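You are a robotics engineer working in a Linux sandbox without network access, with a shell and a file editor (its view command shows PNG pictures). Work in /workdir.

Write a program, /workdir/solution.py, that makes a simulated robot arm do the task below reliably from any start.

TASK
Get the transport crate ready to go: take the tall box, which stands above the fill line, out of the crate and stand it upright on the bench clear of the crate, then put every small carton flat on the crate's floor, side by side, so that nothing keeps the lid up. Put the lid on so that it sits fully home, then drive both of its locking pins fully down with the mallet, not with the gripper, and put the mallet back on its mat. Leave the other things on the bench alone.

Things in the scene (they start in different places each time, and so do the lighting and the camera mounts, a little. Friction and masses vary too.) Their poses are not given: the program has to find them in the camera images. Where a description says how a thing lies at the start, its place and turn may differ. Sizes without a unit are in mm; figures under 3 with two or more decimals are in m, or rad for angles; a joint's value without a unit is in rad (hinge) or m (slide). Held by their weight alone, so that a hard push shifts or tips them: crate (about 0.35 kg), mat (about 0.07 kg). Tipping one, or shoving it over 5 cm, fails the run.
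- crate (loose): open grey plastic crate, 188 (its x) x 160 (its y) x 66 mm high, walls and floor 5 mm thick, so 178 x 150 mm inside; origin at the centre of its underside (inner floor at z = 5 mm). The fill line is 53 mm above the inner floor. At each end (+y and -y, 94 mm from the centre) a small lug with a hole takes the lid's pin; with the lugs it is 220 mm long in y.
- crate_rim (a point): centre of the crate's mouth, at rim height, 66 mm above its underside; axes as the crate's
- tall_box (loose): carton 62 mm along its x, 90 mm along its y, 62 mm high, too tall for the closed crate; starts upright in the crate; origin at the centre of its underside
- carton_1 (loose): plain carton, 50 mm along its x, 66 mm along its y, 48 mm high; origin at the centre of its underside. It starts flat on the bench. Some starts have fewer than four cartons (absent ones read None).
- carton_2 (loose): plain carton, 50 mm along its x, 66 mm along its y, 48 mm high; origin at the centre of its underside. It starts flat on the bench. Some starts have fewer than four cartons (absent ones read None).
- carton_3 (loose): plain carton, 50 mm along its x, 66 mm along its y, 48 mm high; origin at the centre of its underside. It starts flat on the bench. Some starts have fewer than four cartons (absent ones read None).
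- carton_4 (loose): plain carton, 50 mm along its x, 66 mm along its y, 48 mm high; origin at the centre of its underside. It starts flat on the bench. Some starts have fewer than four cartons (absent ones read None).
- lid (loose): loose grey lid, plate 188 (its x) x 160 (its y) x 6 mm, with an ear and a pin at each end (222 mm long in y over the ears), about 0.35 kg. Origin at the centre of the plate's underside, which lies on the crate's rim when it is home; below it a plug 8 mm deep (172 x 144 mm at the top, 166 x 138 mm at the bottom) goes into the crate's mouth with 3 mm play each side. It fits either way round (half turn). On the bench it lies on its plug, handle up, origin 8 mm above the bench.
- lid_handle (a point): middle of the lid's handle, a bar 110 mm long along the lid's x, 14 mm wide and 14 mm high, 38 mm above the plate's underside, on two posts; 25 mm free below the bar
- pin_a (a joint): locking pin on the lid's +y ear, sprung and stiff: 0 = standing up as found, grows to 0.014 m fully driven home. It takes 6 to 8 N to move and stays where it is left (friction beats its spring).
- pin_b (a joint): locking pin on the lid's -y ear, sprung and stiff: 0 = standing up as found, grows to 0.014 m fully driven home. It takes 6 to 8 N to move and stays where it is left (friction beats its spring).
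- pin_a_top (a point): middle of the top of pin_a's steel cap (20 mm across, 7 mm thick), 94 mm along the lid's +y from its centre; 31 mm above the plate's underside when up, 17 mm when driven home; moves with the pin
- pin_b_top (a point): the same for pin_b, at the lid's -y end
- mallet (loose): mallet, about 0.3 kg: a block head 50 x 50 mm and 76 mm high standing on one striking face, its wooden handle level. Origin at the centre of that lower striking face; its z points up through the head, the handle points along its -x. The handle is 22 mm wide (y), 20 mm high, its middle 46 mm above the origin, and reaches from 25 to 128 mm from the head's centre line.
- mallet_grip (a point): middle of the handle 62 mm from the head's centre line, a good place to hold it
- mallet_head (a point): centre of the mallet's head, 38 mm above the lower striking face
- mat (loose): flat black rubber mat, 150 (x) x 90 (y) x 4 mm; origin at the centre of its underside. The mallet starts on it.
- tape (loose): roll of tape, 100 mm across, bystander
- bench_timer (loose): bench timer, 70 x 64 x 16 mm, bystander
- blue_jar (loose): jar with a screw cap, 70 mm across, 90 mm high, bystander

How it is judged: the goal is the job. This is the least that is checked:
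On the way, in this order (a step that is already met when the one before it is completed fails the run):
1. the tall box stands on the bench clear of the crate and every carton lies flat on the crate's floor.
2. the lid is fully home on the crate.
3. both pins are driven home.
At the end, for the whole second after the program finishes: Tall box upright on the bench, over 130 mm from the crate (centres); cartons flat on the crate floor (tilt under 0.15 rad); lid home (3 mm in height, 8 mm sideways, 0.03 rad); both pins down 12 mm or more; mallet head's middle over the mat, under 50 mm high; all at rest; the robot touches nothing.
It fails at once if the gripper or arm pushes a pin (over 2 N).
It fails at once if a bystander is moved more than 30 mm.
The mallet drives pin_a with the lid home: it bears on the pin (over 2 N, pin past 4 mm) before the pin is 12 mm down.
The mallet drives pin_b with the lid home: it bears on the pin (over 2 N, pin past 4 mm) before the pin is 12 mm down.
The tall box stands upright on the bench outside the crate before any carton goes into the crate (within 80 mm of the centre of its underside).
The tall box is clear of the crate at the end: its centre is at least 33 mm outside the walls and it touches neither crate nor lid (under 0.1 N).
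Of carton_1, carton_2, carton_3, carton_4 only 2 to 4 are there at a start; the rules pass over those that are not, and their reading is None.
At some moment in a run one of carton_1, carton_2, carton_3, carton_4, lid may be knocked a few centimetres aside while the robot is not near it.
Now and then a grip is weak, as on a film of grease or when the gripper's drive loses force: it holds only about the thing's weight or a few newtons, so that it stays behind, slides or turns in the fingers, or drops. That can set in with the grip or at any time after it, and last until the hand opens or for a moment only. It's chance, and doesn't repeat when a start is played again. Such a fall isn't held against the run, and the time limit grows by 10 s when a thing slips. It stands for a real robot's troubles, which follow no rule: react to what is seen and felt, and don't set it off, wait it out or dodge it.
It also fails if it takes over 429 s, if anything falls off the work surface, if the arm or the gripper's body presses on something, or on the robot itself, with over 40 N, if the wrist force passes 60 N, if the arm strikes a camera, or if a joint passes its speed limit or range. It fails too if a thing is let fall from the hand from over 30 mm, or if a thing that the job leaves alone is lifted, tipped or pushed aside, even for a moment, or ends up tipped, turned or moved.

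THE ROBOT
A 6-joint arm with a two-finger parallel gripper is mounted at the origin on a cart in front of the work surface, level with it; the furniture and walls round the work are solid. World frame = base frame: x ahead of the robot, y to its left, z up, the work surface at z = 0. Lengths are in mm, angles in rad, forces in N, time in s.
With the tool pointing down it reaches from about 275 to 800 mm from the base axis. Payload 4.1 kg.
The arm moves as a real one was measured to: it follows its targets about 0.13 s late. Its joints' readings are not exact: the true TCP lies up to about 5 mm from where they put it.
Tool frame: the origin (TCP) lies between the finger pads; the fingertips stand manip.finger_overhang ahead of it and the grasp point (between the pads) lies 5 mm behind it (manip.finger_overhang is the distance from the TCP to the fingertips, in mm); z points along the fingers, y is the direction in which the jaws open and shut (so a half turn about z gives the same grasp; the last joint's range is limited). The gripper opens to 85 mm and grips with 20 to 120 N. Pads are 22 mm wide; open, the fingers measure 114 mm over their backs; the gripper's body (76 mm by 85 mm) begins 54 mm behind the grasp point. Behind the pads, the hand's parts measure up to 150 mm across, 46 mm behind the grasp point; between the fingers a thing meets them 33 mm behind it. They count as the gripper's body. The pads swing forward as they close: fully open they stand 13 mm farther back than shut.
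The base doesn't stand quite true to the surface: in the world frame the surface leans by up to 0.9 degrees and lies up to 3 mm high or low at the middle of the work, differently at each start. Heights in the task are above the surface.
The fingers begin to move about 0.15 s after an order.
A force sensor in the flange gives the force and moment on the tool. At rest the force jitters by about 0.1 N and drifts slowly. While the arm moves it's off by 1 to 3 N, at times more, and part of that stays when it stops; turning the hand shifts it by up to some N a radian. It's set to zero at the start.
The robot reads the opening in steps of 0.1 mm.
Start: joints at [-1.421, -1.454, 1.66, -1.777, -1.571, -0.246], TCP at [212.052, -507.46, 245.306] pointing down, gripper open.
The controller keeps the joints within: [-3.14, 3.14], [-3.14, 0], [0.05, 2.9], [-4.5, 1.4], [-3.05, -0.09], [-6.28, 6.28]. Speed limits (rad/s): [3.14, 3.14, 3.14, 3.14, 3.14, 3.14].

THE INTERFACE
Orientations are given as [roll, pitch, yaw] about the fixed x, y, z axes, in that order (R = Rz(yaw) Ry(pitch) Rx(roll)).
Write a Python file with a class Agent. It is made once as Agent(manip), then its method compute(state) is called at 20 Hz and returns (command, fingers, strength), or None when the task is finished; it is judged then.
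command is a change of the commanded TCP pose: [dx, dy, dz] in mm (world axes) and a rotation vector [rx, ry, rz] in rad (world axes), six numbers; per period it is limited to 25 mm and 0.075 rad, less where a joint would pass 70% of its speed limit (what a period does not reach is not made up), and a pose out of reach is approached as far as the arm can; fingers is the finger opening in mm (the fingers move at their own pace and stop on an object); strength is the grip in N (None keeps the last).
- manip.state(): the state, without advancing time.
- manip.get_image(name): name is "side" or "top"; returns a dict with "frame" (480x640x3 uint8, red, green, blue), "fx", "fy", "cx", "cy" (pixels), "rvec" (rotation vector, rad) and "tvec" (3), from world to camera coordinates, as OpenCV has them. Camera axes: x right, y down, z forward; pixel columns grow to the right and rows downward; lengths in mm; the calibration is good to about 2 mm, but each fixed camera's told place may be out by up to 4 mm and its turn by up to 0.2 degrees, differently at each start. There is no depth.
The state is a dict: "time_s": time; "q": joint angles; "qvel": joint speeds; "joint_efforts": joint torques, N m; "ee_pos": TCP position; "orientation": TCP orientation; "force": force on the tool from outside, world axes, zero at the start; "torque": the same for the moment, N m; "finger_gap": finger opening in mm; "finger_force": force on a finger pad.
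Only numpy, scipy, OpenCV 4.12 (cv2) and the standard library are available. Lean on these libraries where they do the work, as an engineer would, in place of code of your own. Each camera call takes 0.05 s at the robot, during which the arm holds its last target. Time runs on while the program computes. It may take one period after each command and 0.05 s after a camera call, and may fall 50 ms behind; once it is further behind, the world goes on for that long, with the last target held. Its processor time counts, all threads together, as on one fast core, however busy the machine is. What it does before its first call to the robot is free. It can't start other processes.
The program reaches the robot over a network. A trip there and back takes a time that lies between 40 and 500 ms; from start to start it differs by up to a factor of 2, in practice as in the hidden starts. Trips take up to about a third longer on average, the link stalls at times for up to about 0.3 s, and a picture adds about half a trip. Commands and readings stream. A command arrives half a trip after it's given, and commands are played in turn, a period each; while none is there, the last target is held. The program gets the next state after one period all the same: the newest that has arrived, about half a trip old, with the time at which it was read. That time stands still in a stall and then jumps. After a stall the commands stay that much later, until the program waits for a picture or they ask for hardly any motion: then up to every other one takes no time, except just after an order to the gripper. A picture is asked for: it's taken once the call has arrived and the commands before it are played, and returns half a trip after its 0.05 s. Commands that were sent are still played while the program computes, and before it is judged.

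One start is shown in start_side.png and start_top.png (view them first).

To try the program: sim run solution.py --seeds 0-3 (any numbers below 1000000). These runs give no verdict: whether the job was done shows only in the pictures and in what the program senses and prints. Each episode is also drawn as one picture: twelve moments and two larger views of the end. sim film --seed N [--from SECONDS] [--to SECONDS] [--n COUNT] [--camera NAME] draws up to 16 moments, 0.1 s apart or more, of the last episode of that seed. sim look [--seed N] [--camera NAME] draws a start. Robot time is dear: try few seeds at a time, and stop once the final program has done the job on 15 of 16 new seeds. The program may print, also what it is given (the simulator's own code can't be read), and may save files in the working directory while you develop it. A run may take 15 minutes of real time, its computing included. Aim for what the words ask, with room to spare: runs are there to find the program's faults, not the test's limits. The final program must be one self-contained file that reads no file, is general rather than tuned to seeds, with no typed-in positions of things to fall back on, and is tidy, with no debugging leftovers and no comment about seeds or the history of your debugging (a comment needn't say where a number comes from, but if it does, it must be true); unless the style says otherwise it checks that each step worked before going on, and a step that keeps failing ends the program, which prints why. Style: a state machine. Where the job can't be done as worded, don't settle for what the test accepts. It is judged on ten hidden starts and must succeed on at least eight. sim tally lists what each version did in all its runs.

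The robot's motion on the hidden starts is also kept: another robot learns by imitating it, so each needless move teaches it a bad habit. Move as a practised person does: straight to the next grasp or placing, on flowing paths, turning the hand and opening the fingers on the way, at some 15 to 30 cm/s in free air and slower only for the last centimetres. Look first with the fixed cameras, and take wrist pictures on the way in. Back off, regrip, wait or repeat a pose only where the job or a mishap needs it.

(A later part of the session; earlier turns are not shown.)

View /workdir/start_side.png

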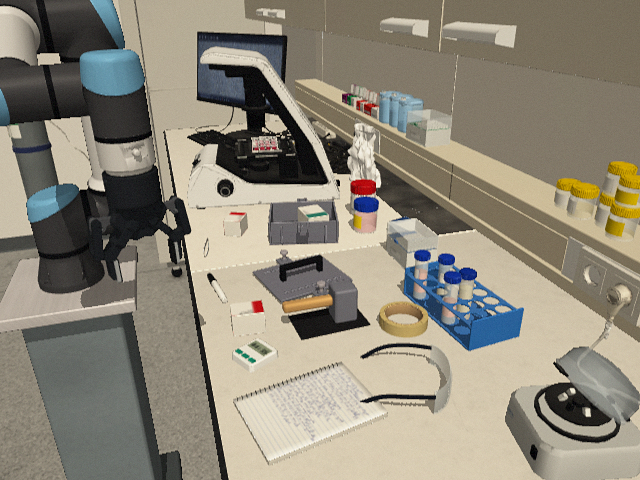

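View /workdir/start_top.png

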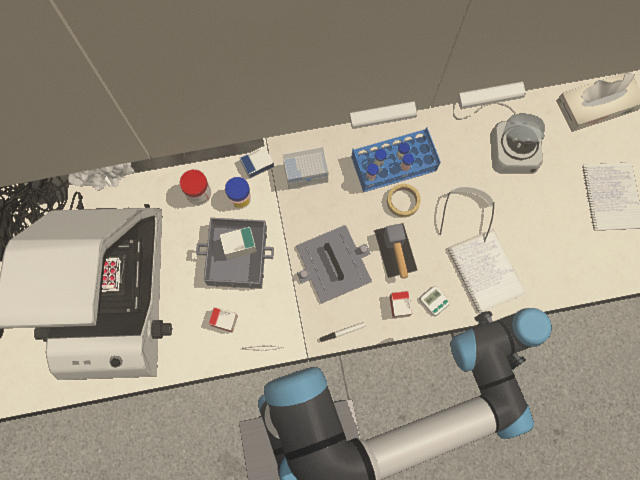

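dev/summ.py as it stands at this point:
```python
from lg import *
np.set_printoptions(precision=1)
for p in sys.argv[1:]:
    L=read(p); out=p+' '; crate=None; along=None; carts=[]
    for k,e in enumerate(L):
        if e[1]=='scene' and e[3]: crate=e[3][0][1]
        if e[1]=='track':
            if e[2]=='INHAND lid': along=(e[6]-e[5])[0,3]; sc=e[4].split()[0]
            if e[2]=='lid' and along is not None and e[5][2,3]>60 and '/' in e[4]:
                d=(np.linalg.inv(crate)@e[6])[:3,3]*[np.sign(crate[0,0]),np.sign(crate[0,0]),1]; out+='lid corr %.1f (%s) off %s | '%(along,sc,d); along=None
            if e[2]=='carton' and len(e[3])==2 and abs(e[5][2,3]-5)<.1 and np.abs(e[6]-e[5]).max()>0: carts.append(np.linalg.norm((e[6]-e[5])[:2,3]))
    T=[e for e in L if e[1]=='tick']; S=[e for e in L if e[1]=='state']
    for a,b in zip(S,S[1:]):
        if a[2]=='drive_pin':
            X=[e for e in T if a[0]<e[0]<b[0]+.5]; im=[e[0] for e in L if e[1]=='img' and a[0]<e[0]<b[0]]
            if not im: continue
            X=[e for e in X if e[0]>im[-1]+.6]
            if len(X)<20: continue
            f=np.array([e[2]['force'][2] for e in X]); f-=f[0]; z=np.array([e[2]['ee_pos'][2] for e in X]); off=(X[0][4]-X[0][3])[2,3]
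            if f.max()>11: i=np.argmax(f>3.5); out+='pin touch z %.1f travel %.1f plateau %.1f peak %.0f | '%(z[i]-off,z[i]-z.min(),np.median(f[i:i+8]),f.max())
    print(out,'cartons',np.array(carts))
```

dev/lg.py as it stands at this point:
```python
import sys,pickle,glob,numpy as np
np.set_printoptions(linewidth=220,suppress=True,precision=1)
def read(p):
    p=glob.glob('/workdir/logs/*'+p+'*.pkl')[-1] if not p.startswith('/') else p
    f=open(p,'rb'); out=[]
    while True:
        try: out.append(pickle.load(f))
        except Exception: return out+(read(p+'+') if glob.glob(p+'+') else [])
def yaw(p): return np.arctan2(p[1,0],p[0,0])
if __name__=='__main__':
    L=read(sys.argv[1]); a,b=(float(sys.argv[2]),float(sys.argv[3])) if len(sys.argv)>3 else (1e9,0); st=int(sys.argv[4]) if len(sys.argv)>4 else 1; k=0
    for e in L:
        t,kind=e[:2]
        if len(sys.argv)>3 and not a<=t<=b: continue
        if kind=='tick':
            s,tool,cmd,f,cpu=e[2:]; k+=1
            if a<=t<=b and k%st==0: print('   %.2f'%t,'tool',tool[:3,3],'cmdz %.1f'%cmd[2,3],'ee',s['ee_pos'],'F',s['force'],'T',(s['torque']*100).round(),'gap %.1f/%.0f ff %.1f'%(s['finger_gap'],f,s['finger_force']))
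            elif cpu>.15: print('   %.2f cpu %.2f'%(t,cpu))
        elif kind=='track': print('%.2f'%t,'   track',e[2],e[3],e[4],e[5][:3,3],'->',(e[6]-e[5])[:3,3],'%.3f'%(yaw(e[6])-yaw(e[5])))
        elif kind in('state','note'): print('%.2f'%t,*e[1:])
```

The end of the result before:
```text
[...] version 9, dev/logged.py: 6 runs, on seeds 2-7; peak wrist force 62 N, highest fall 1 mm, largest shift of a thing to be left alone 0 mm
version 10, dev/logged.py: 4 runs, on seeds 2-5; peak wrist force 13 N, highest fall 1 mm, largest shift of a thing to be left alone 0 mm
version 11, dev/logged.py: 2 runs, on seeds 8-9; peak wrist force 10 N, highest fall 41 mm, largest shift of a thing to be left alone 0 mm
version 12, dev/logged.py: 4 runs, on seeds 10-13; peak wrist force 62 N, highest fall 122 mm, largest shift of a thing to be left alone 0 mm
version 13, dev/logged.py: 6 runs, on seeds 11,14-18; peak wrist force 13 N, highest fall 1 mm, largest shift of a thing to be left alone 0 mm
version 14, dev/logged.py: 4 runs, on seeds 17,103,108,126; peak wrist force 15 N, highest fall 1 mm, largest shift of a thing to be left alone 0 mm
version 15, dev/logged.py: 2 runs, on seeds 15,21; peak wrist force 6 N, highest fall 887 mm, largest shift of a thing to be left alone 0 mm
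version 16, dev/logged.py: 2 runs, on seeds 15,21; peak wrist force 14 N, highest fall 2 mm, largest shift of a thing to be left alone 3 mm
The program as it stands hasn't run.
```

```bash
cd /workdir && sim run dev/logged.py --seeds 129,123 2>&1 | tail -40
```

```text
seed 129: ran (63.98 s, 1.81 s of it while the program computed)
  peaks (forces smoothed over 0.04 s; joint_speed as a share of its limit): {'wrist_N': 11.77, 'joint_speed': 0.47}
  printed:
    log /workdir/logs/1799225691_326.pkl
    52.4 s, the mallet has shifted in the fingers
    62.4 s, the crate is packed, closed and locked, and the mallet is on its mat
seed 123: ran (75.05 s, 2.48 s of it while the program computed)
  peaks (forces smoothed over 0.04 s; joint_speed as a share of its limit): {'wrist_N': 13.68, 'joint_speed': 0.5}
  printed:
    log /workdir/logs/1799225691_399.pkl
    24.4 s, CARRY: the carton slipped out of the fingers
    35.8 s, the carton has shifted in the fingers
    73.4 s, the crate is packed, closed and locked, and the mallet is on its mat
seed 123 drawn, picture: /workdir/pics/film_99_123.png
seed 129 drawn, picture: /workdir/pics/film_99_129.png
2 run
```

View /workdir/pics/film_99_129.png

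View /workdir/pics/film_99_123.png

```bash
cd /workdir/dev; export OMP_NUM_THREADS=1 OPENBLAS_NUM_THREADS=1; python3 summ.py 1799225691_326 1799225691_399; python3 lg.py 1799225691_326 | head -80
```

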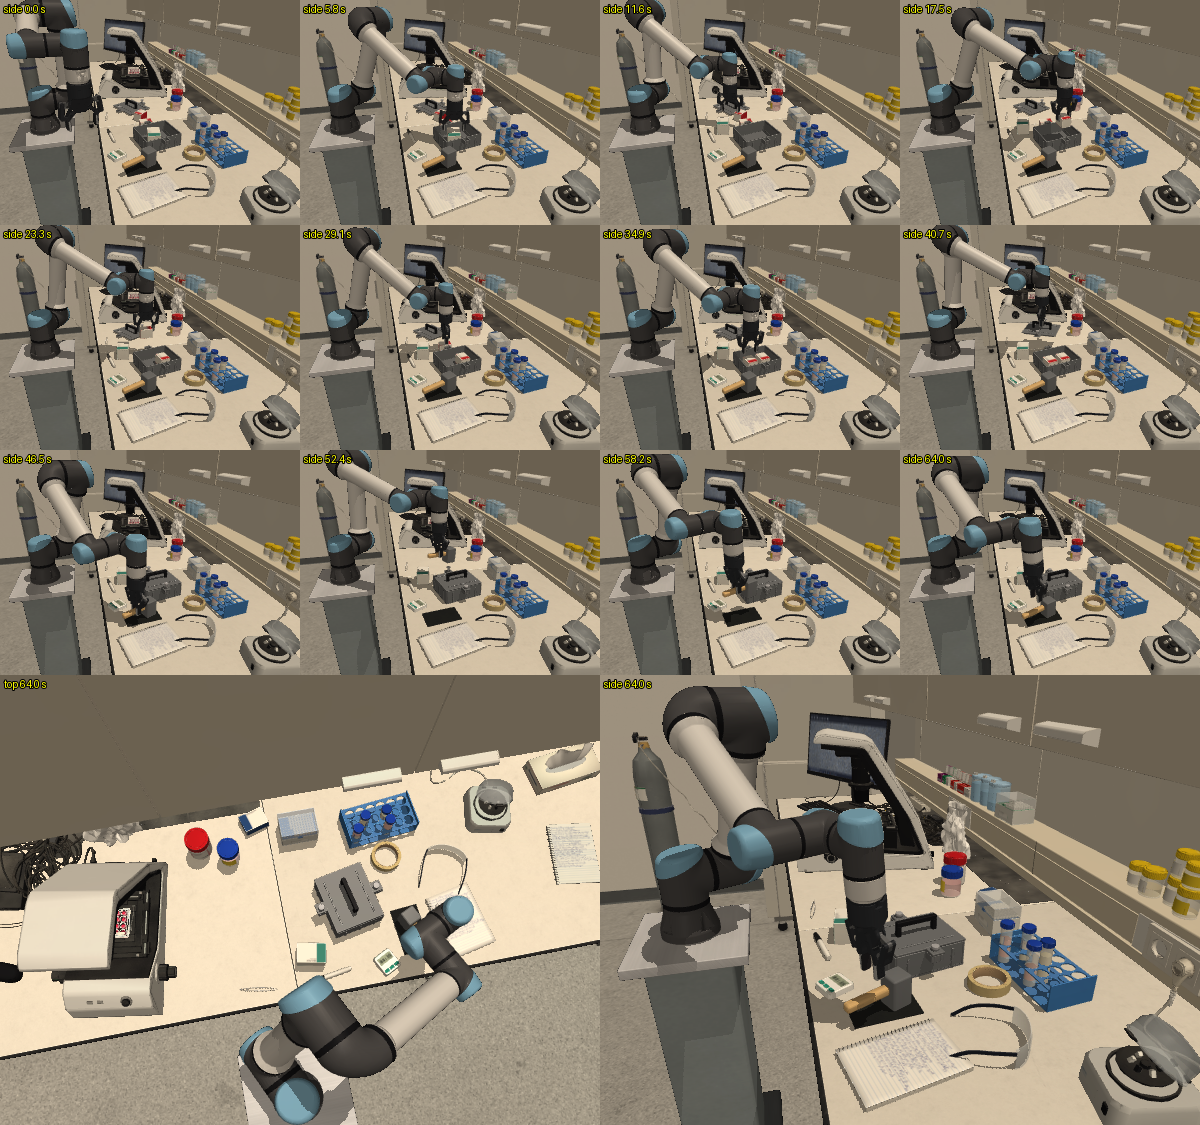

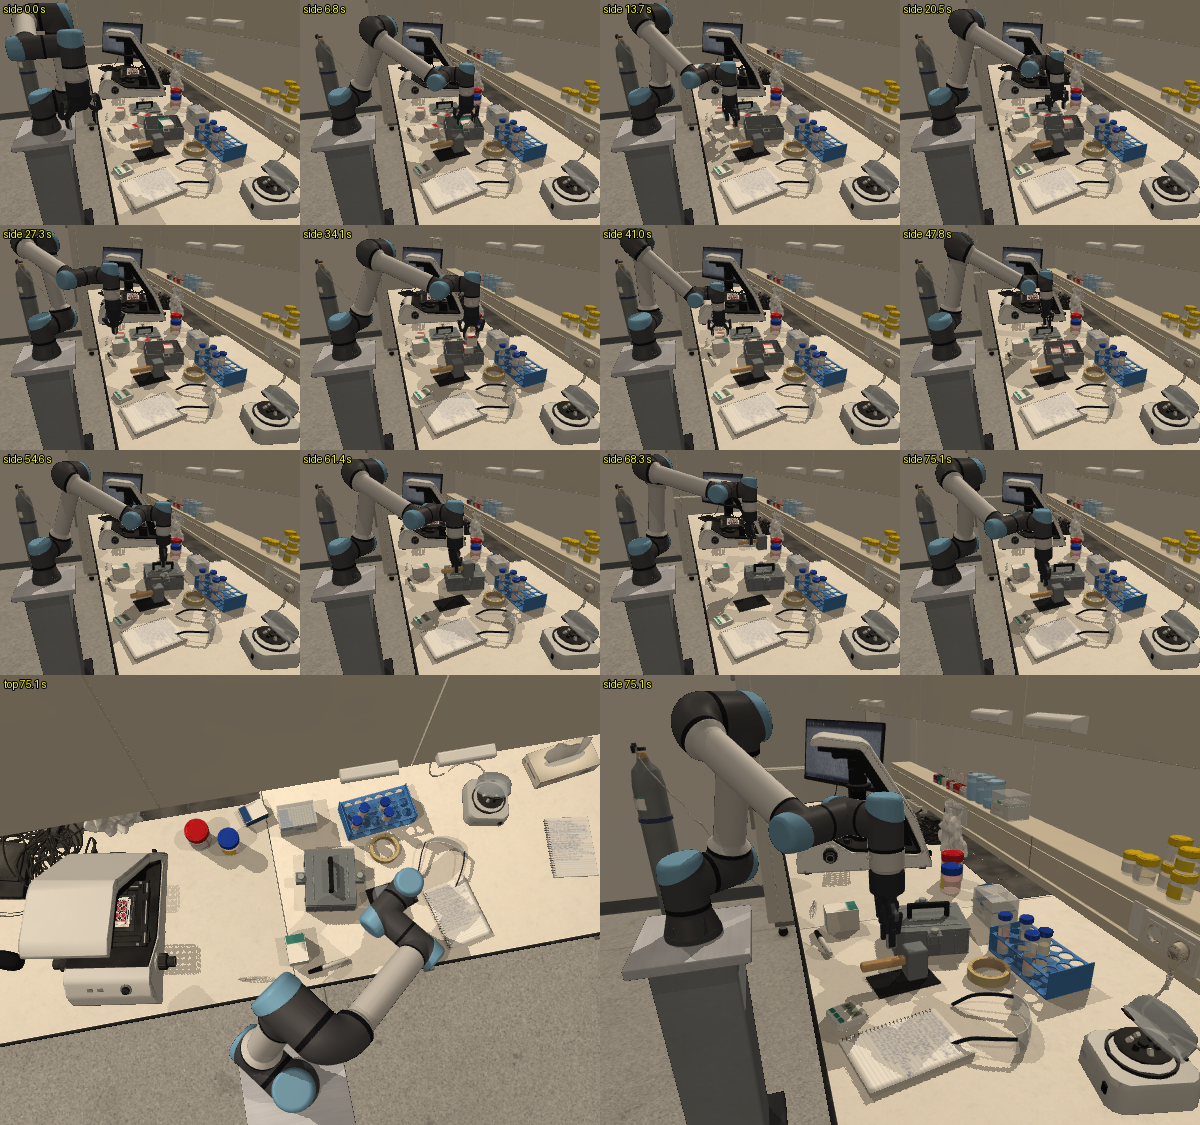

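```text
1799225691_326 lid corr -1.0 (0.68/72) off [ 0.3  0.3 66. ] | pin touch z 153.5 travel 14.7 plateau 6.6 peak 13 | pin touch z 147.4 travel 14.7 plateau 8.1 peak 16 |  cartons [0.3 1.2]
1799225691_399 lid corr -0.5 (0.82/62) off [ 5.9  0.1 66. ] | pin touch z 184.6 travel 57.3 plateau 3.6 peak 18 | pin touch z 142.3 travel 14.5 plateau 4.8 peak 14 |  cartons [0.7 0.1 0.9 2.5]
0.00 state discover None
1.15 state choose None
1.15 state approach tall box
   1.15 cpu 2.11
4.91    track CONFIRM tall box [] ok 0.85/65 [ 532.1 -283.9    5. ] -> [0. 0. 0.] 0.000
5.66 state grasp tall box
6.43    track lid ['top'] ok 0.91/80 [506.3 165.7   8. ] -> [0. 0. 0.] 0.000
6.43    track crate ['top'] ok 0.86/55 [ 549.6 -273.2    0. ] -> [0. 0. 0.] 0.000
6.43    track mat ['top'] ok 0.90/18 0.89/16 [ 431.  -453.5    0. ] -> [0.8 1.6 0. ] -0.013
6.43    track mallet ['top'] ok 0.95/25 [ 461.1 -447.9    4. ] -> [0. 0. 0.] 0.000
6.43    track carton ['top'] ok 0.86/72 [ 530.6 -126.1    0. ] -> [0. 0. 0.] 0.000
6.43    track carton ['top'] ok 0.90/70 [529.7  -6.2   0. ] -> [0. 0. 0.] 0.000
6.43 state carry tall box
9.28    track INHAND tall box [] 0.75/62 0.74/61 [ 407.9 -120.1   31.8] -> [ 0. -0.  0.] 0.000
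9.28 state set_down tall box
10.17 state choose tall box
10.17 state approach carton
   10.17 cpu 0.44
12.49    track CONFIRM carton [] ok 0.71/101 [530.1  -6.3   0. ] -> [0. 0. 0.] 0.000
12.49    track CONFIRM lid [] ok 0.64/53 0.59/53 0.60/53 0.38/48 [506.7 165.8   8. ] -> [0. 0. 0.] 0.000
   12.49 cpu 0.20
13.28 state grasp carton
14.10    track lid ['top'] ok 0.90/69 [506.6 165.3   8. ] -> [0. 0. 0.] 0.000
14.10    track crate ['top'] ok 0.90/103 [ 549.8 -273.7    0. ] -> [0. 0. 0.] 0.000
14.10    track CONFIRM tall box [] ok 0.66/74 [ 408.  -120.4    0. ] -> [0. 0. 0.] 0.000
14.10    track tall box ['top', 'side'] ok 0.66/74 [ 408.  -120.4    0. ] -> [0. 0. 0.] 0.000
14.10    track mat ['top'] ok 0.94/33 0.94/34 [ 432.1 -452.4    0. ] -> [-0.3 -1.1  0. ] 0.013
14.10    track mallet ['top'] ok 0.94/36 [ 461.3 -448.5    4. ] -> [0. 0. 0.] 0.000
14.10    track carton ['top'] ok 0.88/54 [ 530.9 -126.7    0. ] -> [0. 0. 0.] 0.000
14.10 state carry carton
16.69    track INHAND carton [] 0.92/57 [ 584.1 -266.8   96.9] -> [ 0.  -0.   1.5] 0.000
16.69 state set_down carton
18.09 state choose carton
18.09 state approach carton
   18.09 cpu 0.34
20.34    track CONFIRM carton [] ok 0.77/41 [ 530.8 -126.7    0. ] -> [0. 0. 0.] 0.000
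21.11 state grasp carton
21.87    track lid ['top'] ok 0.90/80 [506.6 165.4   8. ] -> [0. 0. 0.] 0.000
21.87    track crate ['top'] ok 0.86/49 [ 549.8 -273.7   -0. ] -> [0. 0. 0.] 0.000
21.87    track tall box ['top'] ok  [ 408.  -120.3    0. ] -> [0. 0. 0.] 0.000
21.87    track mat ['top'] ok 0.94/34 [ 431.6 -453.4    0. ] -> [0. 0. 0.] 0.000
21.87    track mallet ['top'] ok 0.95/36 [ 461.3 -448.4    4. ] -> [0. 0. 0.] 0.000
21.87    track carton ['top', 'side'] ok 0.96/137 0.96/137 [ 584.2 -266.9    5. ] -> [0.1 0.3 0. ] -0.020
21.87 state carry carton
   21.87 cpu 0.25
24.26    track INHAND carton [] 0.62/42 0.58/42 [536.1 -96.   31. ] -> [-0.   0.   0.2] 0.000
24.26    track CONFIRM tall box [] ok 0.57/74 0.61/74 0.60/74 0.67/70 [ 408.  -120.3    0. ] -> [0. 0. 0.] 0.000
24.26 state set_down carton
   24.26 cpu 0.22
25.28 state choose carton
25.28 state approach carton
28.12    track CONFIRM carton [] ok 0.78/51 [536. -96.   0.] -> [0. 0. 0.] 0.000
28.12    track CONFIRM tall box [] ok 0.57/74 0.61/74 0.60/74 0.68/70 [ 408.  -120.4    0. ] -> [0. 0. 0.] 0.000
   28.12 cpu 0.16
29.04 state grasp carton
29.82    track lid ['top'] ok 0.91/80 [506.7 165.3   8. ] -> [0. 0. 0.] 0.000
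29.82    track crate ['top'] ok 0.87/75 [ 549.8 -273.7   -0. ] -> [0. 0. 0.] 0.000
29.82    track tall box ['top'] ok  [ 408.  -120.4    0. ] -> [0. 0. 0.] 0.000
29.82    track mat ['top'] ok 0.94/34 [ 431.6 -453.5    0. ] -> [0. 0. 0.] 0.000
29.82    track mallet ['top'] ok 0.94/36 [ 461.2 -448.5    4. ] -> [0. 0. 0.] 0.000
29.82    track carton ['top'] ok 0.95/71 [ 584.2 -266.7    5. ] -> [0. 0. 0.] 0.000
29.82 state carry carton
32.50    track INHAND carton [] 0.90/53 [ 515.4 -280.6   97. ] -> [0.  0.  2.4] 0.000
32.50    track CONFIRM carton [] ok 0.95/66 [ 584.2 -266.7    5. ] -> [0. 0. 0.] 0.000
32.50 state set_down carton
33.90 state choose carton
33.90 state approach lid
37.23    track CONFIRM lid [] ok 0.67/91 [506.5 165.3   8. ] -> [0. 0. 0.] 0.000
38.02 state grasp lid
38.86    track crate ['top'] ok 0.90/120 [ 549.7 -273.9   -0. ] -> [0. 0. 0.] 0.000
38.86    track tall box ['top'] ok 0.91/67 0.91/67 [ 408.  -120.5    0. ] -> [-1.2  0.2  0. ] -0.017
38.86    track mat ['top'] ok 0.94/34 [ 431.6 -453.6    0. ] -> [ 0. -0.  0.] 0.000
38.86    track mallet ['top'] ok 0.95/36 [ 461.2 -448.6    4. ] -> [0. 0. 0.] 0.000
38.86    track carton ['top', 'side'] ok 0.96/135 0.96/135 [ 515.4 -280.7    5. ] -> [-1.2  0.3  0. ] 0.016
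38.86    track carton ['top'] ok 0.95/71 [ 584.2 -266.8    5. ] -> [0. 0. 0.] 0.000
38.86 state carry lid
42.10    track INHAND lid [] 0.68/72 0.71/72 [ 549.7 -273.7  105. ] -> [-1.  -0.2  1. ] 0.000
42.10 state set_down lid
43.11 state choose lid
43.11 state approach mallet
```

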